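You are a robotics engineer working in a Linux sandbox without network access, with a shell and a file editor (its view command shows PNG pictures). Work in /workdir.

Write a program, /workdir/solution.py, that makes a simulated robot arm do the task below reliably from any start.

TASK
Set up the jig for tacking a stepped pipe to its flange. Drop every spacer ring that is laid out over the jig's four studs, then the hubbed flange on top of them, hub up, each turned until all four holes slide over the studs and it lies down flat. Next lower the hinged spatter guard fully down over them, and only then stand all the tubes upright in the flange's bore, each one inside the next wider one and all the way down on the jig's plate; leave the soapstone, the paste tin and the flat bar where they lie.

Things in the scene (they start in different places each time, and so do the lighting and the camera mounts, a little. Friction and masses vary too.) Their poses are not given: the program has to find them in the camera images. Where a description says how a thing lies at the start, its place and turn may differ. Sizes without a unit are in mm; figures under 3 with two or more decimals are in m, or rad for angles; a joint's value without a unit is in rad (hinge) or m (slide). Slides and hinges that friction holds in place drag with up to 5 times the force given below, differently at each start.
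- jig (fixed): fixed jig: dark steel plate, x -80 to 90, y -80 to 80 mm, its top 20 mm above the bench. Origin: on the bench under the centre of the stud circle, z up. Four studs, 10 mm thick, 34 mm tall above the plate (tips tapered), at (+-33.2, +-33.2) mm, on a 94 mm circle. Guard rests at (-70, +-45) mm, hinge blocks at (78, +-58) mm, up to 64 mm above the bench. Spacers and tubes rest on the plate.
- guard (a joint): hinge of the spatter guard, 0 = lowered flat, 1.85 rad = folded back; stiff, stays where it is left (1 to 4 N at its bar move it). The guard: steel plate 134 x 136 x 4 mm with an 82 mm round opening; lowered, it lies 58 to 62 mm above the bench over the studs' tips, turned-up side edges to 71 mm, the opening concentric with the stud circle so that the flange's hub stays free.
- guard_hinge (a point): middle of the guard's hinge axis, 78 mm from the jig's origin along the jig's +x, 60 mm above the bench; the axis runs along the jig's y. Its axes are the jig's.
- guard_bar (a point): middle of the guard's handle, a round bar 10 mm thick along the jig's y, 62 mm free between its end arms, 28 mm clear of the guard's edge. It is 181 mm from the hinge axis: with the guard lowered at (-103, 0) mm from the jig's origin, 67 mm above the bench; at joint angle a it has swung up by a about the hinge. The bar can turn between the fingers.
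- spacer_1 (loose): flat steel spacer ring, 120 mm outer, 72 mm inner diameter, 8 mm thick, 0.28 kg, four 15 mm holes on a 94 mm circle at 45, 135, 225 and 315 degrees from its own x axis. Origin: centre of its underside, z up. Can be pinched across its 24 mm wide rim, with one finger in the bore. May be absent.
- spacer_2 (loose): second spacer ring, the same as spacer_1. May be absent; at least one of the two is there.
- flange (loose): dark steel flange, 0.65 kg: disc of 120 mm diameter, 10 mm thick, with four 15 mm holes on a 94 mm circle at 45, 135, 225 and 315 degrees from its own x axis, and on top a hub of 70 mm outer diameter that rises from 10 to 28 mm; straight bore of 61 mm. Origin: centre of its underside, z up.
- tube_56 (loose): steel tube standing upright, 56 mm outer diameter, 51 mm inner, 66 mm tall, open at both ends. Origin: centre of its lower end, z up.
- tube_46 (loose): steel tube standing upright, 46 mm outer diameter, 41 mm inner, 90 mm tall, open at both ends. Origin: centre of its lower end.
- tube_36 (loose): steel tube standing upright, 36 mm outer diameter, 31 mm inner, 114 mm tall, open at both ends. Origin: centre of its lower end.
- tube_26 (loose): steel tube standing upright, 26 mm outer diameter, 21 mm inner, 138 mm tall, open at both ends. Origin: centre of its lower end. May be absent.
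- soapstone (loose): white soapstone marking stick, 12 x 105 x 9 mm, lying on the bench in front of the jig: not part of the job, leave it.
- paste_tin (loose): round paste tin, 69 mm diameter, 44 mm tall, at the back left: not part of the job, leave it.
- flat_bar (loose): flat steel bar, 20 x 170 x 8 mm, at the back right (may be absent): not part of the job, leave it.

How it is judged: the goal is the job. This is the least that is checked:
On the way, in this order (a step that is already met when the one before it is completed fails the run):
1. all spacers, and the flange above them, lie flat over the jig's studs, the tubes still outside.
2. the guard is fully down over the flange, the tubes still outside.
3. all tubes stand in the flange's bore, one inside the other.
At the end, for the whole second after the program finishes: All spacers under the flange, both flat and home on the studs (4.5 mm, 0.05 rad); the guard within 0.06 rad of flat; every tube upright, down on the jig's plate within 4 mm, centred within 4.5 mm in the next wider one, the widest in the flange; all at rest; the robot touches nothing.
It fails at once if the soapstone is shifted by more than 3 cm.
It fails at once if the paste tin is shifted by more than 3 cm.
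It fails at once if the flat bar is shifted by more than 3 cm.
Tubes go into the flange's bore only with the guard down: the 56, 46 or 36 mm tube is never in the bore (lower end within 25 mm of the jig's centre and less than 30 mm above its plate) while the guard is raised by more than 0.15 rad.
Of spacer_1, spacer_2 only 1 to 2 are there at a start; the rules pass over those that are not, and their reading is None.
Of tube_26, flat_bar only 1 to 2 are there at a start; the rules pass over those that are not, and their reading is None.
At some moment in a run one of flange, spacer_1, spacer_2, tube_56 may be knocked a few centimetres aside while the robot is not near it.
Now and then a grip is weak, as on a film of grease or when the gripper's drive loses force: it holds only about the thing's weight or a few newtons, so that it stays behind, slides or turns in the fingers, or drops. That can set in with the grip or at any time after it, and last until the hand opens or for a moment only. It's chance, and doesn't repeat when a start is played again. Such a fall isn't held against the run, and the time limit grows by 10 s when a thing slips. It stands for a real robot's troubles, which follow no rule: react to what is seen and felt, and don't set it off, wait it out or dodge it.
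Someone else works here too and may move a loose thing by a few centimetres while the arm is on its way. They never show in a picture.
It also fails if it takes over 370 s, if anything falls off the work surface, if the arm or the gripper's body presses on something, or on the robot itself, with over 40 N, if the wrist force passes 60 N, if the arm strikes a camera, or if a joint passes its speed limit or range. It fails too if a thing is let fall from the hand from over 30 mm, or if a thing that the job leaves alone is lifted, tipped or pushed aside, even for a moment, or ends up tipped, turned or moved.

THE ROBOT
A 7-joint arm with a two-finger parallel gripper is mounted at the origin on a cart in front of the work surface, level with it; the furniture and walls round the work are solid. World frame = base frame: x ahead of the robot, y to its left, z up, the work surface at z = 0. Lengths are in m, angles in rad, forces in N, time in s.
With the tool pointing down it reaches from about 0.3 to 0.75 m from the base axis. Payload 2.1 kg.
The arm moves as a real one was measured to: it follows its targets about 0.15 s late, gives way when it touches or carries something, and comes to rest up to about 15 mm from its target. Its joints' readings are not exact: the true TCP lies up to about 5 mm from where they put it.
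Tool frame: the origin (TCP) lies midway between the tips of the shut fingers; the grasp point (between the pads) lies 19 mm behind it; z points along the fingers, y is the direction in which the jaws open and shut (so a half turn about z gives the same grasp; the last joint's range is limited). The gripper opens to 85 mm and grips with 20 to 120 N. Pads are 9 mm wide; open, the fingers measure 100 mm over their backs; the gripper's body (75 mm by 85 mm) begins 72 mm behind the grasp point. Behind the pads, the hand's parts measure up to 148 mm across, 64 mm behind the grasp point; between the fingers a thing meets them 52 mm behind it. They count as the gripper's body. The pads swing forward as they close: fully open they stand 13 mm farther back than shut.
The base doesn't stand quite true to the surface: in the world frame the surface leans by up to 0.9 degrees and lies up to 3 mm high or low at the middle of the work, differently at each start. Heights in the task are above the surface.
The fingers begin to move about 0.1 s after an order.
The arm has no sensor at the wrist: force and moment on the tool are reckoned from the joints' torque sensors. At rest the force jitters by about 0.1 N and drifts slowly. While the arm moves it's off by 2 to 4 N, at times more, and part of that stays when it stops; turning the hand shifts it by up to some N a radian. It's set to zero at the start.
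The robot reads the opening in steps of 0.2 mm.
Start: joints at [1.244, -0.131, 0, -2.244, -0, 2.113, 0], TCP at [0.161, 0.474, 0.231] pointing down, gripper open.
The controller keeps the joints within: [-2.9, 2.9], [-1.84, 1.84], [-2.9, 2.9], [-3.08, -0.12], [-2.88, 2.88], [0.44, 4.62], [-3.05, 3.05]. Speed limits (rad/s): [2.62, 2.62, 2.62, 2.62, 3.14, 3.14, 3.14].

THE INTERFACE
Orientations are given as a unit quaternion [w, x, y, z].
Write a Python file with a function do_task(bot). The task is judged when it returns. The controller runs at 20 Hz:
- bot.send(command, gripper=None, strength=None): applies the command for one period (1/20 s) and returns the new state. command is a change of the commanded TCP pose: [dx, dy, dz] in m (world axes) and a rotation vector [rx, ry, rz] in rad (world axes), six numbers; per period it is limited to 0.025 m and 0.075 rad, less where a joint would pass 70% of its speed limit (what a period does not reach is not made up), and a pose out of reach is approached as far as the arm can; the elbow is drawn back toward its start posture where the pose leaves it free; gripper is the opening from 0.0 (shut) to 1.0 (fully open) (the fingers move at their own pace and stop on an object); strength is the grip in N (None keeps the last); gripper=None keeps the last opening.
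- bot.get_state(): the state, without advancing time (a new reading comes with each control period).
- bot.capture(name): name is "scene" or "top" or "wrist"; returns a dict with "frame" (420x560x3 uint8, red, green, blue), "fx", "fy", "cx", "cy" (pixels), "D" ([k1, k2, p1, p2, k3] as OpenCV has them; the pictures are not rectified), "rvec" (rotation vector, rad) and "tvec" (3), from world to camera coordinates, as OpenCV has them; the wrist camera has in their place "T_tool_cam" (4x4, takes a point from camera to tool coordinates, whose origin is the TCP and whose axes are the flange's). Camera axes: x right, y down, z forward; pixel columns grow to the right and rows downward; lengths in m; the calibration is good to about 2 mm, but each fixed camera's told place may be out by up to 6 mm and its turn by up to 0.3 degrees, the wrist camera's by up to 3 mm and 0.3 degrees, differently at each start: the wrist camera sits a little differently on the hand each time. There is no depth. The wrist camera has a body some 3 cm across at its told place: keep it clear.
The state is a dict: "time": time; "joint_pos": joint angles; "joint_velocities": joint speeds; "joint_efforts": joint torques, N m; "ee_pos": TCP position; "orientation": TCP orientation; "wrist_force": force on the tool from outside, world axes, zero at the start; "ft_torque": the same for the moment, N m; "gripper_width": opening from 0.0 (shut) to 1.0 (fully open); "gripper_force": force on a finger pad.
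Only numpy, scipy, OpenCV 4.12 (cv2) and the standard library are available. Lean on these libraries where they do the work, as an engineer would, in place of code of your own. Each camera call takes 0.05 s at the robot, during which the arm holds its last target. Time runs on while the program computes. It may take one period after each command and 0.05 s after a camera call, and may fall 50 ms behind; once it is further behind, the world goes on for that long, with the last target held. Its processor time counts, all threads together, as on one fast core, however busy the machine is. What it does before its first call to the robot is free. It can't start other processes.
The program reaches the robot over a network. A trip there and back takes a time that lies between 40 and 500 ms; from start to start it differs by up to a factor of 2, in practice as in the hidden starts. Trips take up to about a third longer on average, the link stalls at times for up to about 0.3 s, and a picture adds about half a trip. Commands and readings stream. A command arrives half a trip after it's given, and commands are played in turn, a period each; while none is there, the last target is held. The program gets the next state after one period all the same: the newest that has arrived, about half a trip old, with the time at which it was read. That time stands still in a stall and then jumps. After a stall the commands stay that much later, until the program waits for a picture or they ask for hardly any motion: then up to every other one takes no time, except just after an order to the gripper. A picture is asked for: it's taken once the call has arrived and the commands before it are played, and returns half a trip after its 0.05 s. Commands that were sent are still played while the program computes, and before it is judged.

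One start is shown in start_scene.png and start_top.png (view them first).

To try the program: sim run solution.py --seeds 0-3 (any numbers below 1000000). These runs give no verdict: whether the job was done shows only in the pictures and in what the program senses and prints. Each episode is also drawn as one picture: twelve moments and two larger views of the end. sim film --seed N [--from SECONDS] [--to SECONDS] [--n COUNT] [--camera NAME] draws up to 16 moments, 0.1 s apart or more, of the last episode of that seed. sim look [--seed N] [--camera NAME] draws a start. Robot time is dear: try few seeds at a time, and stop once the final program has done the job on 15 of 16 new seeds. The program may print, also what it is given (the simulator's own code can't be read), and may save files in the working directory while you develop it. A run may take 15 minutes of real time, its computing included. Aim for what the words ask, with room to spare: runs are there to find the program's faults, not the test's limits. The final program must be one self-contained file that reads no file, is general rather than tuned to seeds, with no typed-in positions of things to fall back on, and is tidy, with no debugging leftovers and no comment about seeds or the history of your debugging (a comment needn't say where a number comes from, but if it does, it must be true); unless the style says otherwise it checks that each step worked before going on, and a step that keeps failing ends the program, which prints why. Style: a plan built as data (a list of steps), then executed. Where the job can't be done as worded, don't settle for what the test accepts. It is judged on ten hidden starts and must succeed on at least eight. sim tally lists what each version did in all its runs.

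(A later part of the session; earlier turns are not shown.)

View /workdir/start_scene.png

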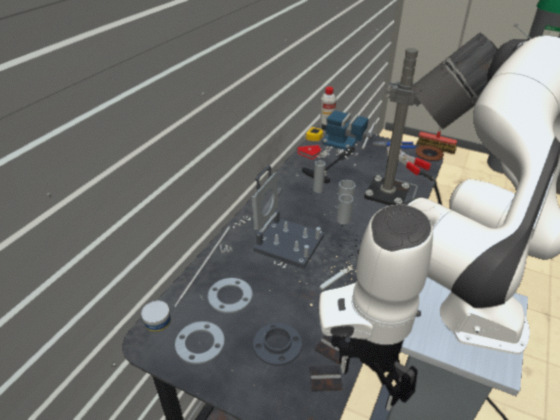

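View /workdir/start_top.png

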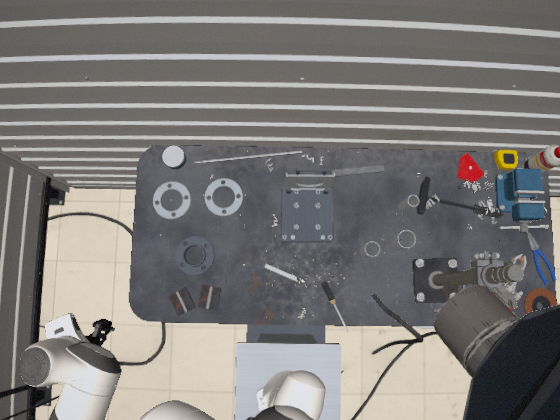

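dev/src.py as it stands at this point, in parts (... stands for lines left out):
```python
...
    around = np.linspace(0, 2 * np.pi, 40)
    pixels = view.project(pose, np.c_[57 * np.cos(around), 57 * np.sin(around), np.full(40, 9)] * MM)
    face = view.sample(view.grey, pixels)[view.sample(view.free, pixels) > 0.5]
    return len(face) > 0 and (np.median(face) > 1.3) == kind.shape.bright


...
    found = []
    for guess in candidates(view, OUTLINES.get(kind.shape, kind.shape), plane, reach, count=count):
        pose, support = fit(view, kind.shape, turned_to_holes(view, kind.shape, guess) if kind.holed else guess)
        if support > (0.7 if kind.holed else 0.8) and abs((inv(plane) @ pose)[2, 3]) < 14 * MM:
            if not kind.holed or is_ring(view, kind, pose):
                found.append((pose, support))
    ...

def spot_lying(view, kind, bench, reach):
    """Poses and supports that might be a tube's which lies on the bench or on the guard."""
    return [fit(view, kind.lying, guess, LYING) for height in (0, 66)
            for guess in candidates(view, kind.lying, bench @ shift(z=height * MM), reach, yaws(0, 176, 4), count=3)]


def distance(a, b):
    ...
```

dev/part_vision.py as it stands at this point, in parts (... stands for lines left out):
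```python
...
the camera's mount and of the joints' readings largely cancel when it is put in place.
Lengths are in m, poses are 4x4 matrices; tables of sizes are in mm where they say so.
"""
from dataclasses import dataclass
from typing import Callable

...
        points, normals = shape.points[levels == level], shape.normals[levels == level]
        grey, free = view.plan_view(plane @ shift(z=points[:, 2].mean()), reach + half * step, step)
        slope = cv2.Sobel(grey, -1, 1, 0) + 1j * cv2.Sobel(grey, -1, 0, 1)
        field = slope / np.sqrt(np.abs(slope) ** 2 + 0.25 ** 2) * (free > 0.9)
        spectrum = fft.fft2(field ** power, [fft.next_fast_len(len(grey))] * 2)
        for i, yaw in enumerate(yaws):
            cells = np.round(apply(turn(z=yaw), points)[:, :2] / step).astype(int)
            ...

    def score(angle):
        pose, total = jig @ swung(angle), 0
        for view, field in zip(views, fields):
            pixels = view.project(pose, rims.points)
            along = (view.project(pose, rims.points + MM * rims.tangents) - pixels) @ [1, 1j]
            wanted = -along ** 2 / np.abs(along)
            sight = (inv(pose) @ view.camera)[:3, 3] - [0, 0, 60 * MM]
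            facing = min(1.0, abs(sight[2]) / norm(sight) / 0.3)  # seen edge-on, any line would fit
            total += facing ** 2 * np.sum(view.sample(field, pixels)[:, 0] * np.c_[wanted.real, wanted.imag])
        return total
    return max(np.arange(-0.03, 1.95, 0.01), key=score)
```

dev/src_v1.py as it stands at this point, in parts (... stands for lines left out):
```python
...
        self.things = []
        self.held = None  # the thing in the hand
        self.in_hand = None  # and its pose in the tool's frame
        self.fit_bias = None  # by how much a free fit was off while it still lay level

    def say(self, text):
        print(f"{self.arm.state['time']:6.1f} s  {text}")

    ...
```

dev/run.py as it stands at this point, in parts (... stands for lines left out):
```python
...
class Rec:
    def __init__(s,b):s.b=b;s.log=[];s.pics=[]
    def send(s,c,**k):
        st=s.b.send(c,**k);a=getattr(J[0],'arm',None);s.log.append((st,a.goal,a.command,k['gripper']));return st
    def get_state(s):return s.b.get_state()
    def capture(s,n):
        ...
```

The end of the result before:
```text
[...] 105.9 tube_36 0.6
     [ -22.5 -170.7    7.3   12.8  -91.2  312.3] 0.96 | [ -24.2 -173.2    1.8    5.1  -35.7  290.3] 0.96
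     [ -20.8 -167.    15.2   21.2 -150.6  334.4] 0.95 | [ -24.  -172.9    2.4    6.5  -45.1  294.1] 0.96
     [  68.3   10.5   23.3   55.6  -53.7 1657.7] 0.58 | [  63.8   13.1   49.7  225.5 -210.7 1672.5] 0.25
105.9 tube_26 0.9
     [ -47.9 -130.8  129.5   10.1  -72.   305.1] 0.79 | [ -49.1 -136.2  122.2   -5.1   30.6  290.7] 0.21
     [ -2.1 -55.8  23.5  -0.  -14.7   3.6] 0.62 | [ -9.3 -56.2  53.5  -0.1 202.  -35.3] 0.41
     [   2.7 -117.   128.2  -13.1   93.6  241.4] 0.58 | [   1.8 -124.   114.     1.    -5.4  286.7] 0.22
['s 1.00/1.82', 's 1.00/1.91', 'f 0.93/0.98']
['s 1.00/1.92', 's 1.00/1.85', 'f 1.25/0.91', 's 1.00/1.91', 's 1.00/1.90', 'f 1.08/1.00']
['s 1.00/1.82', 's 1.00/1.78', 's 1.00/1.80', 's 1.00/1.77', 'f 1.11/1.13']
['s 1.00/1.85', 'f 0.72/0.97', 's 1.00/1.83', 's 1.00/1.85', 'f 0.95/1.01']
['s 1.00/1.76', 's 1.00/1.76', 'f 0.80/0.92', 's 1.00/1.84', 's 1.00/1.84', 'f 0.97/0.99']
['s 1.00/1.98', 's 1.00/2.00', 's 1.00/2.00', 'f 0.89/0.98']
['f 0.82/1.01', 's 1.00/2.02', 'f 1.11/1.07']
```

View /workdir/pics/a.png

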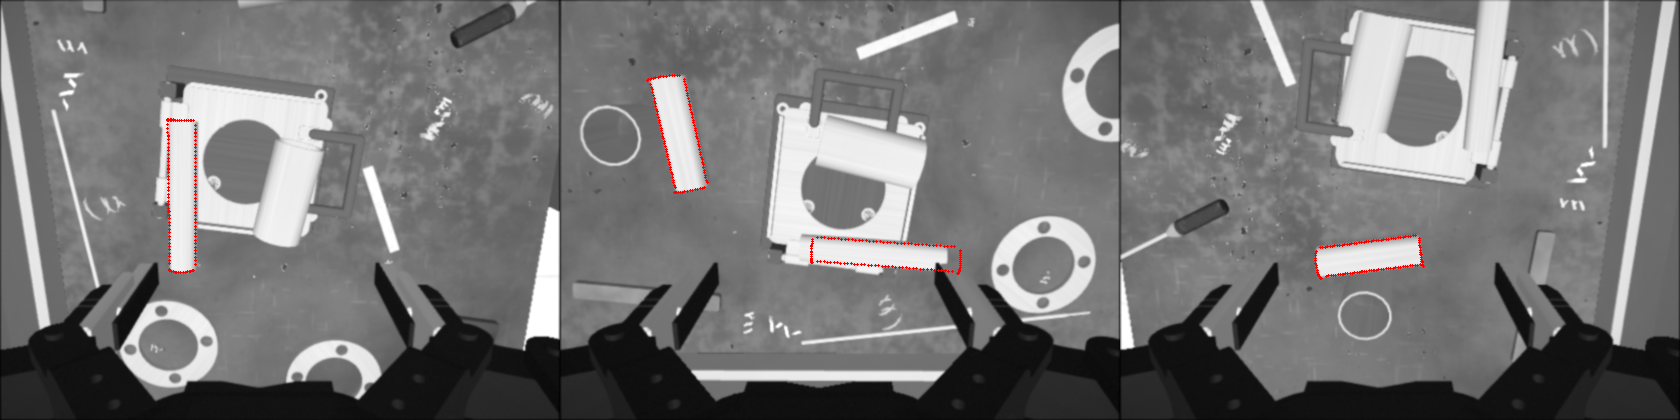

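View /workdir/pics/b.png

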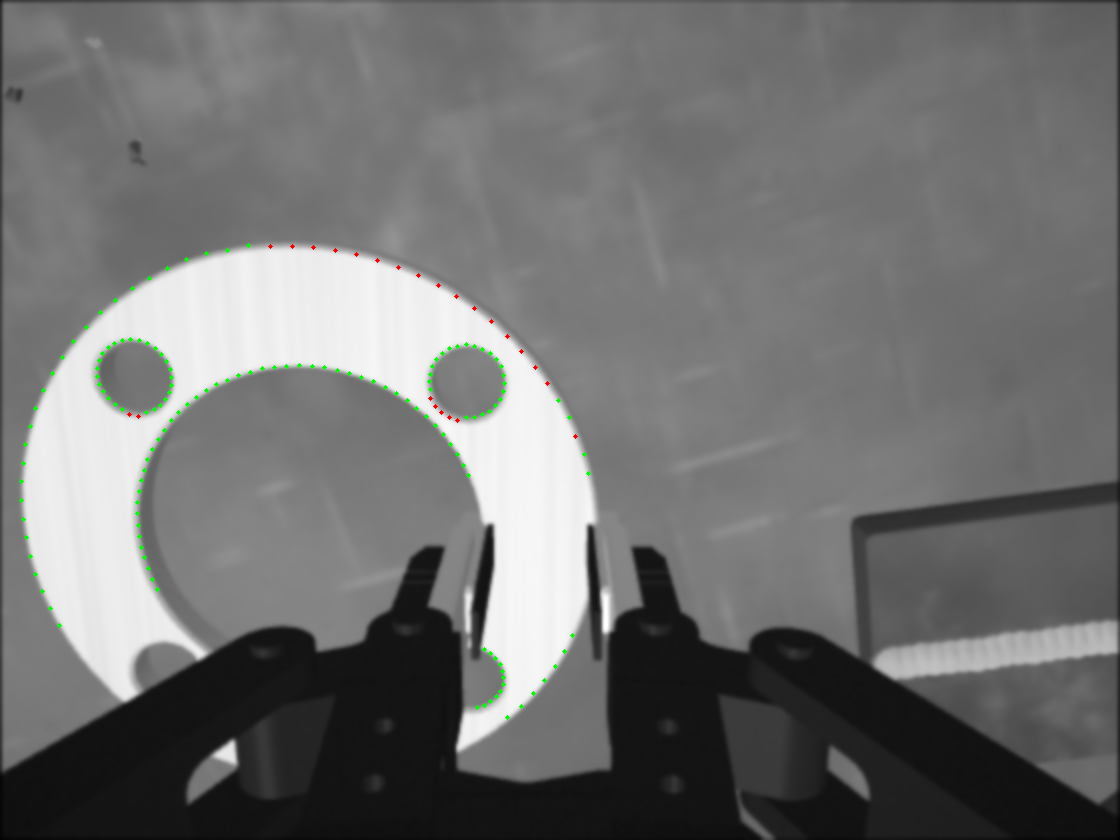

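```bash
cd /workdir; python3 - <<'E'
exec(open('dev/ed.py').read())
R("np.median(face) > 1.3)","np.median(face) > 1.4)")
R("support > (0.7 if kind.holed else 0.8)","support > (0.62 if kind.holed else 0.8)")
R('''    placed: bool = False
''','''    home: np.ndarray = None  # where it last stood level on the bench
    placed: bool = False
    dropped: bool = False  # let go of, but not seen on its seat
    lying: np.ndarray = None  # its outline's pose, if it is a tube that has fallen over
    blocked: list = field(default_factory=list)  # yaws at which the fingers met something
''')
R("from dataclasses import dataclass","from dataclasses import dataclass, field")
R("        field = slope / np","        edges = slope / np");R("fft.fft2(field ** power","fft.fft2(edges ** power")
R("for view, field in zip(views, fields)","for view, edges in zip(views, fields)");R("view.sample(field, pixels)","view.sample(edges, pixels)")
R('''    return [fit(view, kind.lying, guess, LYING) for height in (0, 66)
            for guess in candidates(view, kind.lying, bench @ shift(z=height * MM), reach, yaws(0, 176, 4), count=3)]
''','''    planes = [bench @ shift(z=height * MM) for height in (0, 66)]
    guesses = [guess for plane in planes for guess in candidates(view, kind.lying, plane, reach, yaws(0, 176, 4))]
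    return [fit(view, kind.lying, guess, LYING) for guess in guesses]
''')
B("def clearance(","def raised(",'''def rim_discs(kind, in_hand):
    """A thing in the hand as small discs round its two ends, in the tool's frame."""
    around = np.linspace(0, 2 * np.pi, 16, endpoint=False)
    points = [(kind.radius * np.cos(a), kind.radius * np.sin(a), z) for a in around for z in (0, kind.height)]
    return np.c_[apply(in_hand, points), np.zeros(len(points))]


def clearance(tool, discs, columns):
    """Least gap between discs carried by the tool and columns (x, y, top, radius) on the bench."""
    centres = apply(tool, discs[:, :3])[:, None]
    beside = norm(centres[..., :2] - columns[:, :2], axis=2) - discs[:, 3:] - columns[:, 3]
    above = centres[..., 2] - discs[:, 3:] * norm(tool[:2, 2]) - columns[:, 2]
    return np.maximum(beside, above).min()


def within_wrist_range(tool):
    return abs(heading(tool) - np.arctan2(tool[1, 3], tool[0, 3])) < 2.7


''')
R("        self.fit_bias = None  # by how much a free fit was off while it still lay level\n","        self.fit_bias = None  # by how much a free fit was off while it still lay level\n        self.tip_error = 0.0  # how much farther the fingers reach than the camera would have it\n")
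R('''        columns += [(*apply(t.pose''','''        columns += [(*apply(self.jig, [x * MM, y * MM, PLATE_TOP]), 20 * MM)
                    for x in np.linspace(-62, 72, 6) for y in np.linspace(-62, 62, 6)]
        columns += [(*apply(t.pose''')
R("discs = np.vstack([discs, [*self.in_hand[:3, 3], self.held.kind.radius]])","discs = np.vstack([discs, rim_discs(self.held.kind, self.in_hand)])")
R('''    # ---- finding things
''','''    def view_of(self, pose, yaw, height, lead=0.0):
        """A view of the bench at a pose, from that height or as much higher as the hand needs."""
        self.arm.jaws = FULL_OPENING
        tool = self.bench(pose) @ turn(z=yaw * DEG) @ shift(lead, 0, height) @ DOWN
        while clearance(tool, hand_discs(FULL_OPENING), self.columns()) < 25 * MM:
            tool = raised(tool, 10 * MM)
        return self.view_from(tool)

    # ---- finding things
''')
B("    def update(","    # ---- picking",'''    def is_another(self, thing, pose):
        """Whether a pose is that of another thing of the same kind."""
        return any(norm(pose[:3, 3] - other.pose[:3, 3]) < (5 if other.placed else 60) * MM
                   for other in self.all_of(thing.kind) if other is not thing)

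    def update(self, thing, view, near, reach):
        """Looks for a thing standing on the bench near a pose. Returns whether it is seen."""
        for pose, _ in spot(view, thing.kind, self.bench(near), reach):
            if not self.is_another(thing, pose):
                thing.pose, thing.home, thing.lying = pose, pose, None
                return True
        return False

    def update_fallen(self, thing, view, near, reach):
        """Looks, from two sides, for a ring resting on something or for a tube on its side."""
        kind = thing.kind
        shape, search, slack = (kind.shape, spot_tilted, FREE) if kind.holed else (kind.lying, spot_lying, LYING)
        guesses = sorted(search(view, kind, self.bench(near), reach), key=lambda item: -item[1])
        guesses = [pose for pose, support in guesses if support > 0.45 and not self.is_another(thing, pose)][:5]
        if not guesses:
            return False
        second = self.view_of(guesses[0], 0, 0.24)
        fits = [fit([view, second], shape, guess, slack, (10, 6, 4, 2)) for guess in guesses]
        DBG('fallen', *[(difference(inv(self.jig) @ p, np.eye(4)) * 1e3, round(s, 2)) for p, s in fits])
        for pose, support in sorted(fits, key=lambda item: -item[1]):
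            height = (inv(self.jig) @ pose)[2, 3] / MM
            if kind.holed and support > 0.6 and height > -6 and not self.is_another(thing, pose):
                thing.pose = pose
                return True
            if not kind.holed and support > 0.45 and (-6 < height < 10 or 52 < height < 82):
                thing.lying = pose
                thing.pose = pose @ shift(-kind.height / 2, 0, kind.radius) @ turn(y=90 * DEG)
                return True
        return False

    def find(self, thing):
        """Takes a fresh look at a thing and its neighbours. Returns the view that shows it."""
        view = self.view_of(thing.pose, *((90, 0.14) if thing.kind.holed else (-60, 0.2, 30 * MM)))
        sweep = sorted(LEFT_SWEEP + [MIDDLE] + RIGHT_SWEEP, key=lambda tool: distance(tool, thing.pose))
        near, reach = thing.pose, 0.1
        while not (self.update(thing, view, near, reach) or self.update_fallen(thing, view, near, reach)):
            if not sweep:
                raise Failure("it is not to be seen")
            view = self.view_from(sweep.pop(0))
            near, reach = self.centre_of(view), 0.2
        for other in self.things:
            if other is not thing and not other.placed and distance(other.pose, thing.pose) < 0.2:
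                self.update(other, view, other.pose, 50 * MM)
        return view

    def on_seat(self, thing, seat, view):
        """Whether the view shows the thing down on its seat; if so, it counts as placed."""
        pose, support = fit(view, thing.kind.shape, seat, reaches=(10, 6, 3, 2))
        error = difference(pose, seat)
        DBG('placed', error * 1e3, support)
        thing.placed = support > 0.55 and norm(error[:2]) < 4.5 * MM and abs(error[2]) < 4 * MM
        if thing.placed:
            thing.pose = pose
        return thing.placed

''')
B("    def grasp_on(","    # ---- the guard",'''    def grasp_on(self, thing, yaw):
        """The tool pose that grips a thing, with the hand turned about as far as the world yaw."""
        kind = thing.kind
        angle = yaw - yaw_of(thing.pose)
        if kind.holed:
            angle -= wrap(angle - kind.jaw_turn, np.pi / 2)
        height = kind.tips - tip_setback(kind.width) + self.tip_error
        return thing.pose @ turn(z=angle) @ shift(0, kind.aside, height) @ DOWN

    def choose_yaw(self, thing, view):
        """The turn of the hand that has room at the thing and is handy to reach."""
        kind = thing.kind
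        columns = self.columns(thing)
        if kind is SPACER_RING:
            columns = np.vstack([columns, self.litter(thing, view)])
        discs = hand_discs(kind.width + 2 * kind.gap)
        handy, spread = {SPACER: (90, 180), FLANGE: (30, 90)}.get(kind.shape, (-45, 90))

        def merit(yaw):
            tool = self.grasp_on(thing, yaw)
            room = min(clearance(tool, discs, columns), 25 * MM)
            room -= 30 * MM * sum(abs(wrap(heading(tool) - blocked)) < 0.5 for blocked in thing.blocked)
            effort = 4 * MM * abs(heading(tool) - handy * DEG) + 0.2 * max(norm(tool[:2, 3]) - 0.68, 0)
            return room - effort + 0.5 * tool[2, 3] if within_wrist_range(tool) else -np.inf
        return heading(self.grasp_on(thing, max(np.arange(handy - spread, handy + spread + 1, 15) * DEG, key=merit)))

    def close_on(self, thing):
        """Closes the fingers. Returns whether they hold something as wide as the thing; the pads give a little."""
        self.arm.set_jaws(0.0)
        return -9 * MM < self.arm.opening - thing.kind.width < 3 * MM

    def lift(self, thing, in_hand):
        arm = self.arm
        self.held, self.in_hand, thing.dropped = thing, in_hand, True
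        arm.relax()
        arm.weight, arm.weight_at = 9.81 * thing.kind.mass, in_hand[:3, 3]
        arm.least_opening = arm.opening - 6 * MM
        arm.move(raised(arm.goal, 20 * MM))

    def pick(self, thing):
        arm, kind = self.arm, thing.kind
        view = self.find(thing)
        if thing.lying is not None:
            self.stand_up(thing)
            view = self.find(thing)
            if thing.lying is not None:
                raise Failure("it has fallen over again")
        yaw = self.choose_yaw(thing, view)
        arm.jaws = kind.width + 2 * kind.gap
        self.travel(self.grasp_on(thing, yaw) @ shift(z=kind.tips - kind.height - 16 * MM), but=thing)
        arm.wait_still()

        on_bench = thing.pose is thing.home
        pose, support = fit(arm.look(), kind.shape, thing.pose, LEVEL if on_bench else HELD, (10, 6, 3, 2))
        if support < 0.6 or norm(pose[:3, 3] - thing.pose[:3, 3]) > 6 * MM:
            raise Failure("it has been moved")
        thing.pose = pose
        grasp = self.grasp_on(thing, yaw)
        feel = on_bench and kind.tips == 0  # so thin that the fingers go down to the bench
        if arm.creep(raised(grasp, 5 * MM if feel else 0), 0.022, 1.3 * MM) and feel:
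            arm.press(raised(grasp, -7 * MM), 0.02, 4)
        if arm.pose[2, 3] - grasp[2, 3] > 5 * MM:
            thing.blocked.append(yaw)
            arm.move(grasp @ shift(z=-40 * MM))
            raise Failure("the fingers met something on the way down")

        holding = self.close_on(thing)
        view = arm.look()
        pose, support = fit(view, kind.shape, thing.pose, LEVEL if on_bench else FREE, (14, 8, 4, 2))
        DBG('closed', arm.opening * 1e3, support, difference(pose, thing.pose) * 1e3, arm.force)
        if not holding or support < 0.6:
            self.let_go(kind)
            raise Failure("the grip closed badly")
        self.fit_bias = inv(pose) @ fit(view, kind.shape, pose, HELD, (3, 2))[0]
        self.lift(thing, inv(view.tool) @ pose)
        if feel:
            self.tip_error = self.in_hand[2, 3] - 0.5 * MM
        self.check_grip(3 * MM, 3 * DEG)

    def check_grip(self, slide, swing):
        """Measures the thing in the hand anew; it may have slid and swung only by so much."""
        self.arm.wait_still()
        view, kind = self.arm.look(), self.held.kind
        pose, support = fit(view, kind.shape, view.tool @ self.in_hand, HELD, (12, 12, 6, 3, 2))
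        in_hand = inv(view.tool) @ pose @ inv(self.fit_bias)
        top = [0, 0, kind.height]
        slid, swung_by = norm(apply(in_hand, top) - apply(self.in_hand, top)), tilt_between(in_hand, self.in_hand)
        DBG('grip', slid * 1e3, swung_by * 1e3, support, in_hand[:3, 3] * 1e3, self.arm.state['gripper_force'])
        # A tube's rim shows its lean only roughly, so a small change in it is taken for noise.
        if support > 0.6 and (kind.holed or slid > MM or swung_by > 1.2 * DEG):
            self.in_hand = in_hand
        if support < 0.6 or slid > slide or swung_by > swing:
            raise Slipped("it slid in the fingers")

    def let_go(self, kind):
        """Opens the fingers and draws them back, to where the thing can be seen."""
        arm = self.arm
        self.held = None
        arm.relax()
        arm.set_jaws(min(kind.width + 1.5 * kind.gap, FULL_OPENING))
        arm.move(arm.goal @ shift(z=-75 * MM if kind.holed else -50 * MM), speed=0.15)

    def set_down(self, place):
        """Lowers the thing in the hand until it meets the bench at a place, and lets go of it."""
        thing = self.held
        tool = place @ inv(self.in_hand)
        self.travel(raised(tool, 20 * MM))
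        self.arm.press(raised(tool, -20 * MM), 0.03, 6)
        thing.pose = place
        self.let_go(thing.kind)

    def abandon_grip(self):
        """Gets a badly held thing safely out of the hand, and notes where to look for it."""
        thing, arm = self.held, self.arm
        arm.least_opening = 0.0
        arm.wait_still()
        DBG('abandon', arm.opening * 1e3, arm.state['gripper_force'], arm.force)
        if arm.opening > thing.kind.width - 9 * MM:
            arm.least_opening = arm.opening - 6 * MM
            try:
                return self.set_down(thing.home @ turn(z=yaw_of(arm.goal @ self.in_hand) - yaw_of(thing.home)))
            except Slipped:
                arm.wait_still()
        thing.pose = self.bench(arm.pose @ self.in_hand)
        if arm.opening > 2.5 * MM:  # it hangs from the fingers: lower it where it is
            arm.press(raised(arm.goal, 25 * MM - arm.goal[2, 3]), 0.03, 6)
            return self.let_go(thing.kind)
        self.held, arm.weight = None, 0.0
        arm.move(raised(arm.goal, 40 * MM))

    def stand_up(self, tube):
        """Grips a fallen tube at a slant, swings it upright and stands it where the flange was."""
        arm, kind = self.arm, tube.kind
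        self.say(f"{kind.name} has fallen over")
        columns, discs = self.columns(tube), hand_discs(kind.width + 2 * kind.gap)
        options = []
        for lying in (tube.lying, tube.lying @ turn(z=np.pi)):
            upright = lying @ shift(-kind.height / 2, 0, kind.radius) @ turn(y=90 * DEG)
            for along in np.linspace(max(48 * MM - kind.height / 2, 0), kind.height / 2 - 18 * MM, 3):
                for flip in (0, np.pi):
                    tool = lying @ shift(along, 0, kind.radius) @ turn(y=35 * DEG) @ turn(z=flip) @ DOWN
                    tool = tool @ shift(z=8 * MM + tip_setback(kind.width) - self.tip_error)
                    outward = max(norm((tool @ shift(z=-0.3))[:2, 3]) - 0.5, 0)
                    merit = min(clearance(tool, discs, columns), 20 * MM) - 0.1 * (along + outward)
                    if within_wrist_range(tool):
                        options.append((merit - 3 * MM * abs(heading(tool)), tool, inv(tool) @ upright))
        _, tool, in_hand = max(options, key=lambda option: option[0])
        arm.jaws = kind.width + 2 * kind.gap
        self.travel(tool @ shift(z=-kind.radius - 35 * MM), but=tube)
        arm.creep(tool, 0.025, 1.5 * MM)
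        DBG('stand up', difference(arm.pose, tool) * 1e3, arm.state['joint_pos'] * 57.3)
        if not self.close_on(tube):
            self.let_go(kind)
            raise Failure("the grip on the fallen tube closed badly")
        self.lift(tube, in_hand)
        # The wrist ends up leaning to the left, away from the jig.
        place = self.all_of(HUBBED_FLANGE)[0].home
        tube.home = self.bench(place) @ turn(z=np.arctan2(place[1, 3], place[0, 3]) - yaw_of(self.jig) - 90 * DEG)
        self.set_down(tube.home)
        DBG('stood', arm.state['joint_pos'] * 57.3)

    # ---- placing

    def insert(self, seat, mouth):
        """Lowers the thing in the hand through a mouth at that height above its seat, down to the seat."""
        arm = self.arm
        hover = seat @ shift(z=mouth + 26 * MM)
        self.travel(hover @ inv(self.in_hand))
        for x, y in [(0, 0), (0, 0), (2, 0), (-2, 0), (0, 2), (0, -2)]:
            self.check_grip(11 * MM, 8 * DEG)
            if norm(difference(hover @ inv(self.in_hand), arm.goal)[:3]) > 2 * MM:
                arm.move(hover @ inv(self.in_hand))
            aim = seat @ shift(x * MM, y * MM)
            if arm.creep(aim @ shift(z=mouth - 10 * MM) @ inv(self.in_hand), 0.012, MM, self.in_hand[:3, 3], gate=0.6):
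                arm.press(aim @ shift(z=-14 * MM) @ inv(self.in_hand), 0.03, 6)
            DBG('seat', difference(arm.pose @ self.in_hand, seat) * 1e3, arm.force)
            if (inv(seat) @ arm.pose @ self.in_hand)[2, 3] < 3.5 * MM:
                return
            self.say("it caught on the way in")
            arm.move(hover @ inv(self.in_hand), speed=0.1)
        raise Failure("it does not go in")

    def transfer(self, thing, seat, mouth, yaw):
        """Brings a thing to its seat, with the hand at about that yaw on the jig, and checks it there."""
        kind = thing.kind
        if thing.dropped and distance(thing.pose, seat) < 0.1 and self.on_seat(thing, seat, self.view_of(seat, -90, 0.14)):
            return
        try:
            self.pick(thing)
            angle = yaw + yaw_of(self.jig) - yaw_of(seat @ inv(self.in_hand))
            self.insert(seat @ turn(z=angle - wrap(angle, np.pi / 2) if kind.holed else angle), mouth)
        except Failure:
            if self.held:
                self.abandon_grip()
            raise
        thing.pose = seat
        self.let_go(kind)
        self.arm.wait_still()
        if not self.on_seat(thing, seat, self.arm.look()):
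            raise Failure("it is not seen on its seat")

    def stack(self, ring):
        """Drops a spacer or the flange over the studs."""
        level = PLATE_TOP + sum(t.kind.height for t in self.things if t.placed)
        yaw = 90 * DEG if ring.kind is SPACER_RING else ring.kind.jaw_turn
        self.transfer(ring, self.jig @ shift(z=level), STUD_TOP - level, yaw)

    def nest(self, tube, outer):
        """Stands a tube in the bore of the flange or of the next wider tube."""
        if tube.dropped and not outer.kind.holed:  # the last try may have shifted the wider tube
            pose, support = fit(self.view_of(outer.pose, -90, 0.14), outer.kind.shape, outer.pose, reaches=(10, 6, 3, 2))
            if support > 0.55 and norm(pose[:3, 3] - outer.pose[:3, 3]) < 7 * MM:
                outer.pose = pose
        mouth = inv(self.jig) @ outer.pose @ shift(z=outer.kind.height)
        self.transfer(tube, self.jig @ shift(*mouth[:2, 3], PLATE_TOP), mouth[2, 3] - PLATE_TOP, -45 * DEG)

''')
R("found.append(Thing(kind, pose))","found.append(Thing(kind, pose, pose))")
R("@ DOWN @ shift(z=15 * MM)","@ DOWN @ shift(z=15 * MM - self.tip_error)")
R("self.arm.pose @ shift(z=-15 * MM))","self.arm.pose @ shift(z=self.tip_error - 15 * MM))")
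R("    tries: int = 5","    tries: int = 6")
W()
s=open('/workdir/dev/run.py').read()
s=s.replace("st=s.b.send(c,**k);","inject(s,k);st=s.b.send(c,**k);")
s+='''
DONE={};OPEN=[0,0]
def inject(r,k):
    j=J[0];a=getattr(j,'arm',None)
    if a is None:return
    t=getattr(j,'held',None)
    if t is not None and a.least_opening and not OPEN[0]:
        n=t.kind.name;lst=PLAN.get(n,[])
        if lst:
            how,x,extra=lst[0];p=M.inv(j.jig)@a.goal@j.in_hand;dist=np.hypot(*p[:2,3])
            if (how=='dist' and dist<x) or (how=='z' and dist<.004 and p[2,3]<x):
                lst.pop(0);OPEN[:]=[12,(t.kind.width+extra)/.085];print('%6.1f  INJECT'%a.state['time'],n,how,x)
    if OPEN[0]:OPEN[0]-=1;k['gripper']=OPEN[1]
'''
open('/workdir/dev/inj_base.py','w').write(s)
open('/workdir/dev/injA.py','w').write(s+"PLAN={'spacer':[('dist',.02,.001)],'flange':[('dist',.05,.004)],'tube_36':[('dist',.2,.003)]}\n")
open('/workdir/dev/injB.py','w').write(s+"PLAN={'spacer':[('z',.075,.0005)],'tube_46':[('dist',.08,.003)],'tube_26':[('z',.155,.003)]}\n")
E
sim run dev/injA.py --seeds 13 > o1.txt & sim run dev/injB.py --seeds 11 > o2.txt; wait; cat o1.txt o2.txt
```

```text
seed 13: ran (326.29 s, 8.56 s of it while the program computed)
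  peaks (forces smoothed over 0.04 s; joint_speed as a share of its limit): {'wrist_N': 30.65, 'joint_speed': 0.68}; upsets: ['spacer_1 was moved 32 mm at 11.9 s', 'flange knocked at 48.4 s']
  printed:
      25.9 s  found spacer, spacer, flange, paste tin, tube_56, tube_46, tube_36, tube_26; guard at 1.62 rad
      25.9 s  survey: done
      37.4          creep end 1.4 [-0.4 -1.1  0. ] [-10.8  -6.5   0.7]
      39.3       closed 18.85 1.0 [ 4.7  3.4 -0.  -0.   0.  -0.8] [-3.1 -3.1 11.9]
      41.0       grip 0.276 5.511 1.0 [ 1.3 47.6 -0.2] 78.778
      43.9  INJECT spacer dist 0.02
      45.4       abandon 0.0 0.0 [ 1.3 -0.4  0.1]
      46.2 s  spacer onto the studs: it fell out of the fingers
      52.6       placed [ 2.8 12.8 32.2  0.  -0.   0.1] 0.979
      62.0       fallen (array([ 1.3, 13.4, 53.1,  1.2,  0.3,  0.3]), 0.99) (array([ 1.3, 13.4, 53.1,  1. ,  0.4,  0.4]), 0.99) (array([ 1.3, 13.4, 53.1,  1.1,  0.3,  0.3]), 0.99) (array([ 1.3, 13.4, 53.1,  0.8,  0.3,  0.4]), 0.99)
      68.1          creep end 2.0 [-0.4  0.5  0.5] [ 3.6  0.  -0.5]
      69.0       closed 19.026 1.0 [ 0.4  0.1 -0.1 -0.2 -1.4 -0.5] [ 0.3 -0.7  2.8]
      70.4       grip 0.226 2.769 0.982 [-0.5 47.7 -0.9] 79.381
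      72.2       grip 0.023 2.639 0.947 [-0.5 47.7 -0.9] 79.385
      75.2          creep end 2.0 [-0.2  0.2  0.3] [-0.7  0.2  0.2]
      76.8       seat [-0.4 -0.1  0.3 -3.  -0.6  1.1] [-2.   1.2 10. ]
      79.2       placed [-0.4  0.4 -0.2 -0.   0.  -0.1] 0.819
      79.2 s  spacer onto the studs: done
      85.0          creep end 2.0 [-0.5 -0.6 -0.4] [-0.2  1.5  1.1]
      86.9       closed 19.026 1.0 [ 2.4  1.8  0.   0.  -0.   7.9] [-1.5 -1.9 12.9]
      88.4       grip 0.335 5.743 1.0 [ 1.8 47.6 -0.2] 78.728
      91.6       grip 0.178 1.647 0.903 [ 1.7 47.7 -0.1] 78.738
      95.1          creep end 1.35 [0.2 0.3 2.2] [ 0.6 -2.4  2.7]
      96.8       seat [  2.7  -0.7   2.7   0.3 -13.7   1.2] [-7.6 -0.3 14.4]
      99.1       placed [ 2.3 -0.7 -0.6 -0.   0.  -2.6] 0.778
      99.1 s  spacer onto the studs: done
     108.0          creep end 1.8 [ 0.4  0.2 -0.5] [5.8 8.  7.7]
     108.9       closed 65.536 0.694 [ -2.2   1.9  -0.2  -0.3   0.3 -53.6] [3.  1.2 5.6]
     110.5       grip 1.624 1.992 0.738 [-5.4  0.1  5.4] 93.493
     113.7  INJECT flange dist 0.05
     115.2       abandon 0.0 0.0 [ 4.6  3.1 -0.6]
     116.0 s  flange onto the studs: it fell out of the fingers
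     119.8       placed [ 1.7  2.2 -2.2  0.2 -0.1 27.9] 0.464
     129.7       fallen (array([ -6.6,  25.6,  50.5, 267.1, -78.9, 276.8]), 0.72) (array([ -6.6,  25.6,  50.5, 267.2, -79. , 276.7]), 0.73) (array([  -0.3,   31.9,  -15.3, -151.1, -233.7,  190.9]), 0.23) (array([ -6.6,  25.6,  50.5, 266.5, -79.1, 276.8]), 0.73)
     134.3          creep end 1.5 [-0.9 -0.2 -1.3] [-11.1  -3.7   3.2]
     135.2       closed 65.712 1.117 [ 0.2 -0.1  0.3 12.   4.3  4.6] [-1.2  1.   3.3]
     136.7       grip 0.05 2.799 0.985 [-1.1 -0.5  4.5] 93.936
     139.5       grip 0.207 6.842 0.981 [-1.3 -0.6  4.4] 93.893
     142.6          creep end 2.0 [-0.1 -0.   0.7] [ 1.2  0.7 -0.3]
     143.7       seat [ 1.6 -0.2  0.3  0.8 -9.  -0.6] [1.1 2.3 4.4]
     146.0       placed [ 1.4 -0.5 -0.4 -0.   0.  -8. ] 0.939
     146.0 s  flange onto the studs: done
     151.2          creep end 2.0 [ 0.1  0.7 -1.6] [ 0.7  1.9 -2.5]
     151.9       bar 0.006 1.628
     157.0       swept -0.142 -0.028 9.418 [-8.6 -0.5 23.8]
     161.6       guard -0.009
     161.6 s  guard down: done
     168.2          creep end 2.0 [-0.   0.3 -0.2] [-2.1 -1.4 -4.4]
     169.1       closed 51.09 1.0 [ 1.2 -0.2  0.1 -0.   0.   0. ] [3.7 1.8 4.8]
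     170.5       grip 0.048 1.456 1.0 [-0.4 -0.3 41.4] 85.314
     174.8       grip 0.1 0.72 0.921 [-0.4 -0.1 41.4] 85.348
     177.8          creep end 2.0 [-0.  -0.3  0.1] [-6.9 -0.2  4.5]
     179.8       seat [ 0.7 -0.8  0.1 -7.4 -5.7  4.6] [-0.   1.  18.3]
     182.0       placed [ 0.6 -1.  -0.   0.   0.  -0. ] 1.0
     182.0 s  tube_56 into flange: done
     188.5          creep end 2.0 [ 0.2 -0.  -0.5] [ 3.6 -1.5 -4.2]
     189.4       closed 41.753 1.0 [ 1.6  0.2  0.1 -0.  -0.   0. ] [3.9 2.  3.2]
     190.8       grip 0.032 1.344 1.0 [-0.5  0.3 66.9] 84.366
     194.5       grip 0.083 2.142 0.977 [-0.3  0.3 66.9] 84.374
     197.5          creep end 2.0 [-0.1 -0.4  0. ] [-3.8  0.2  3.6]
     200.3       seat [ 0.7 -1.1  0.1 -3.8 -3.2  1.7] [ 2.5  3.  14.4]
     202.4       placed [ 0.6 -1.8 -0.   0.  -0.  -0. ] 0.814
     202.4 s  tube_46 into tube_56: done
     208.9          creep end 2.0 [ 0.1 -0.2 -0.1] [ 2.9 -1.2 -4.5]
     209.7       closed 32.063 1.0 [ 1.1 -0.3  0.3 -0.  -0.   0. ] [3.5 2.5 2.2]
     211.4       grip 0.038 0.526 1.0 [-0.8  0.1 92.5] 81.766
     212.8  INJECT tube_36 dist 0.2
     214.5       abandon 0.0 0.0 [4.8 1.3 0.8]
     215.3 s  tube_36 into tube_46: it fell out of the fingers
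     218.2       placed [ 2.6 16.4 21.8 -0.   0.   0. ] 0.495
     223.1       fallen (array([ -4.1, -50.8,  54.5,   0.1,  19.1,  -4.4]), 0.46) (array([ -57.8,  -16.3,   17.8,  207.9, -208.2, 1504.4]), 0.22) (array([  5.2, -58.4,  32.4,   0. ,  13.8,  -4.9]), 0.44) (array([ 7.9, 52.8, 24. ,  0. , -3.7,  0.3]), 0.43) (array([  -5.4,  -55.7,   40.1,   -0.1, -289.3,  101.4]), 0.26)
     223.0 s  tube_36 has fallen over
     228.9       stand up [-0.7  0.   1.5 -2.2 -3.8  2.8] [  -4.     9.9   -0.7 -159.6    0.2  203.7   -0.5]
     231.3 s  tube_36 into tube_46: the grip on the fallen tube closed badly
     238.6       placed [ 4.9 16.2 21.3 -0.   0.   0. ] 0.525
     244.1       fallen (array([ -10.5,  -57.1,   15.2,    0.3, -191.3,   33.4]), 0.19) (array([ -9.1,  32.8, 100. ,  -0.3, 118.5,  40.4]), 0.34) (array([ -52. ,  -26.8,   12.6, -274.7,  277.2, 1543.6]), 0.4) (array([ -3.7, -51.1,  49.3,   0.1,  97.9, -12.8]), 0.42) (array([-10.6, -50.2,  56.6,  -0.1, -90. ,   9.9]), 0.46)
     243.9 s  tube_36 has fallen over
     250.4          creep end -0.0 [ 3.2  3.  -3.5] [ 9.5 -6.3  2.9]
     250.4       stand up [ 3.2  3.  -3.5  9.5 -6.3  2.9] [  -0.7   15.5   -5.1 -162.1   -4.1  218.2    2.7]
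     253.0 s  tube_36 into tube_46: the grip on the fallen tube closed badly
     259.4       placed [-0.7 -3.1  1.2  0.  -0.  -0. ] 0.081
     266.1       fallen (array([ -19. ,  -62.3,  -12.4,    0.4, -110.7,   16.2]), 0.38) (array([ -11.3,  -51. ,   55.1,   -0.1, -110.1,    9.5]), 0.42) (array([ -49.6,   14.7,    8. , -209.1,  206.6, 1543.2]), 0.18) (array([ -49.5,  -13.9,   16.9,  232.8, -233.7, 1610.9]), 0.26) (array([  -7. ,   43.7,   52.7,    0.1, -248.5,  -66.3]), 0.25)
     273.7       fallen (array([  11.8,  -50.7,   18.2,    0.1, -105.1,   -1.1]), 0.52) (array([ -3.3,  35.9,  73.8,  -0.5, -70.7, -14.4]), 0.26) (array([  -7.4,   65.5,   13.8,    0.2, -224.4,  -88. ]), 0.37) (array([   2.9,  -59.8,   83.9,   -0.7, -163.6,   -6. ]), 0.23) (array([ -61.6,   29. ,  -11.5,  -24.6,   25.9, 1571.3]), 0.38)
     280.6          creep end 1.75 [0.4 1.1 0.2] [  3.2 -43.   44.7]
     281.6       closed 32.063 1.0 [ 2.4 -0.   0.3 -0.   0.   0. ] [3.1 2.4 1.6]
     283.2       grip 0.085 0.31 1.0 [-4.   3.  92.1] 81.092
     286.6       grip 0.085 0.765 1.0 [-4.1  3.1 92.1] 81.104
     291.6          creep end -0.0 [-0.7  1.1  1.2] [-2.7  0.1 -5.4]
     295.1       seat [-0.   0.  -0.1  0.4  3.6 -3.5] [-0.8  1.9 17.5]
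     297.4       placed [-0.5 -1.2 -0.4 -0.   0.   0. ] 0.798
     297.4 s  tube_36 into tube_46: done
     305.5          creep end 1.25 [ 1.3  0.2 -1.5] [ 33.7 -20.7  12.3]
     306.4       closed 22.198 1.0 [ 0.1 -0.6  0.4  0.  -0.  -0. ] [5.1 3.3 0.9]
     307.8       grip 0.178 0.598 0.971 [ -1.3   3.  115.7] 80.454
     311.9       grip 0.075 1.02 1.0 [ -1.1   3.2 115.8] 80.477
     316.8          creep end -0.0 [-0.5  0.5  0.5] [-9.9 -0.1 -4.5]
     321.2       seat [ 2.   2.8  0.  19.  -6.4  8.6] [ 0.1  0.8 17.4]
     323.4       placed [ 2.3  2.3 -0.1 -0.   0.   0. ] 0.797
     323.4 s  tube_26 into tube_36: done
     324.8 s  withdraw: done
    data/r_22021394.pkl trip 0.15556666666666666
seed 13 drawn, picture: /workdir/pics/film_18_13.png
1 run
seed 11: ran (229.38 s, 5.25 s of it while the program computed)
  peaks (forces smoothed over 0.04 s; joint_speed as a share of its limit): {'wrist_N': 34.68, 'joint_speed': 0.69}; upsets: ['tube_56 knocked at 23.2 s']
  printed:
      24.4 s  found spacer, flange, paste tin, tube_56, tube_46, tube_36, tube_26; guard at 1.64 rad
      24.4 s  survey: done
      33.5          creep end 2.0 [0.2 0.1 0.5] [-2.5  1.7  2.1]
      35.7       closed 19.026 0.851 [ 1.4 -0.2 -0.1 -0.   0.   0.8] [-5.1 -2.4 20.3]
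      37.3       grip 0.241 3.946 0.869 [-1.4 47.8  2.7] 78.727
      40.6       grip 0.13 1.367 0.84 [-1.3 47.8  2.8] 78.738
      41.0  INJECT spacer z 0.075
      42.6       abandon 0.0 0.0 [ 1.2 -0.5  2.1]
      43.4 s  spacer onto the studs: it fell out of the fingers
      50.1       placed [  2.4  -0.2  -0.3   0.2  -0.1 -23.2] 0.842
      50.1 s  spacer onto the studs: done
      61.7          creep end 1.95 [ 0.5  1.1 -0.8] [ 0.3  3.4 -2.3]
      62.6       closed 64.655 0.922 [ -3.8  -0.   -0.2  -1.7   0.6 178.9] [-2.2  0.2  4.9]
      64.3       grip 0.154 5.683 0.976 [-7.6 -0.1  7.3] 89.393
      68.6       grip 1.008 18.601 1.049 [-8.5 -0.   6.4] 89.408
      71.7          creep end 1.95 [-0.3 -0.3  0.4] [ 5.  -0.6  5.9]
      73.1       seat [-1.2 -1.3  0.5  2.2  0.6  9.6] [-4.7  1.7 10.9]
      75.5       placed [-1.2 -2.  -0.8 -0.2  0.1 21.1] 0.948
      75.5 s  flange onto the studs: done
      80.6          creep end 2.0 [ 0.3 -1.6 -1.8] [-6.5  3.5 -1.7]
      81.2       bar 0.006 1.651
      86.3       swept -0.137 -0.027 9.144 [-9.7  6.1 26.3]
      90.5       guard 0.009
      90.4 s  guard down: done
      97.0          creep end 2.0 [-0.3  0.1 -0.2] [-6.5  0.5 -2.2]
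      97.9       closed 51.442 1.0 [ 1.2 -0.1  0.1 -0.  -0.  -0. ] [-2.3  0.9  4.1]
      99.5       grip 0.053 2.732 1.0 [-0.4 -0.3 44.8] 85.245
     102.5       grip 0.042 2.328 0.904 [-0.5 -0.3 44.7] 85.219
     105.6          creep end 2.0 [-0.1 -0.2  0.1] [-1.4 -0.   1.6]
     107.2       seat [ 0.3 -0.3  0.8  0.4 -2.5  0.6] [-3.9  2.4 12.6]
     109.5       placed [ 0.5 -0.3  0.4  0.   0.   0. ] 0.987
     109.5 s  tube_56 into flange: done
     118.8          creep end 1.85 [-0.8  0.1  0.1] [-2.1  0.6 -3.8]
     119.8       closed 41.224 1.0 [ 0.6 -0.5  0.1  0.  -0.   0. ] [-1.8  2.6  4.2]
     121.3       grip 0.094 3.546 1.0 [-0.  -0.6 70.8] 83.2
     124.0  INJECT tube_46 dist 0.08
     125.7       abandon 0.0 0.0 [-1.7  2.6  2.1]
     126.5 s  tube_46 into tube_56: it fell out of the fingers
     130.1       placed [ 3.3 13.6 18.2 -0.   0.  -0. ] 0.891
     135.1       fallen (array([-28.9,  45. , -14.5,  -0.2, -94.1, -10. ]), 0.43) (array([  -1.1,  -31.2,   90.9,   -0.3, -442.6,  144.8]), 0.36) (array([ -8.9,  44.7, -11.6,  -0.1,  76.6,   4.4]), 0.45) (array([  -6.7,  -30. ,   94.5,    0. ,  287.4, -104.2]), 0.33)
     143.1       fallen (array([  37.4,  165.5,    8.6,   -2.7,    4.1, 1299.7]), 0.5) (array([ -6.4, -45. ,  52. ,  -0.1,  84.4,  -8.6]), 0.0) (array([-39.5, -53.5,  -6.6,  -0. , 249.1, -30.3]), 0.15) (array([ -58.1,  -37.1,   -1.6, -171.7,  169.8, 1637.5]), 0.19) (array([ -43.3,   20.6,   53.2,   49.4,  -49.5, 1556.9]), 0.4)
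     143.0 s  tube_46 has fallen over
     150.2          creep end -0.0 [-1.3  0.6 -2.3] [  1.4 -11.1   1.3]
     150.2       stand up [ -1.3   0.6  -2.3   1.4 -11.1   1.3] [ 28.3  40.2  -7.6 -95.9 -19.8 109.3 -32.9]
     161.0       stood [ 72.8  51.5 -26.  -87.7 -31.6 110.3 126.4]
     170.1          creep end 2.0 [-0.5  0.7 -0. ] [11.2 11.3  6.1]
     171.1       closed 41.929 1.0 [ 1.5  1.2  0.1 -0.  -0.  -0. ] [-2.2  0.8  4. ]
     172.6       grip 0.02 0.967 1.0 [ 1.6  0.1 70.5] 83.816
     177.1       grip 0.129 1.372 0.989 [ 1.5  0.1 70.4] 83.85
     180.1          creep end 2.0 [-0.1  0.  -0.1] [-0.5  0.3  1.2]
     182.9       seat [ 1.1 -0.1  0.5 -2.5 -5.1  1.2] [-4.9  2.1 16.1]
     185.4       placed [ 1.3  0.3  0.4  0.   0.  -0. ] 0.829
     185.4 s  tube_46 into tube_56: done
     192.0          creep end 2.0 [0.2 0.3 0.3] [ 1.3 -1.   0.4]
     193.2       closed 32.063 1.0 [ 1.2  0.4  0.4 -0.   0.  -0. ] [-2.7  0.2  3.1]
     194.8       grip 0.099 1.186 1.0 [-1.   0.2 93. ] 81.813
     198.6       grip 0.128 2.228 1.0 [-0.8  0.3 93. ] 81.806
     201.6          creep end 2.0 [-0.1  0.  -0.1] [0.1 0.6 1.4]
     205.1       seat [ 1.1 -1.6  0.6 -1.1 -5.2 -0.3] [-3.5  3.  13.2]
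     207.5       placed [ 0.4 -3.   0.6  0.  -0.   0. ] 0.727
     207.5 s  tube_36 into tube_46: done
     214.1          creep end 1.7 [-0.8 -0.4 -0.3] [-1.8  0.9 -2.4]
     215.0       closed 22.021 1.0 [ 0.9  0.5  0.5 -0.  -0.  -0. ] [-1.3  1.4  1.4]
     216.6       grip 0.096 0.449 1.0 [ -1.1  -0.4 118.2] 80.595
     220.2       grip 0.188 1.009 1.0 [ -1.   -0.5 118.2] 80.6
     220.6  INJECT tube_26 z 0.155
     222.2       abandon 0.0 0.0 [-1.5  1.7  2.3]
     223.0 s  tube_26 into tube_36: it fell out of the fingers
     226.4       placed [ 1.5  1.6  0.6 -0.  -0.  -0. ] 0.652
     226.4 s  tube_26 into tube_36: done
     227.8 s  withdraw: done
    data/r_21994309.pkl trip 0.18053333333333332
seed 11 drawn, picture: /workdir/pics/film_19_11.png
1 run
```

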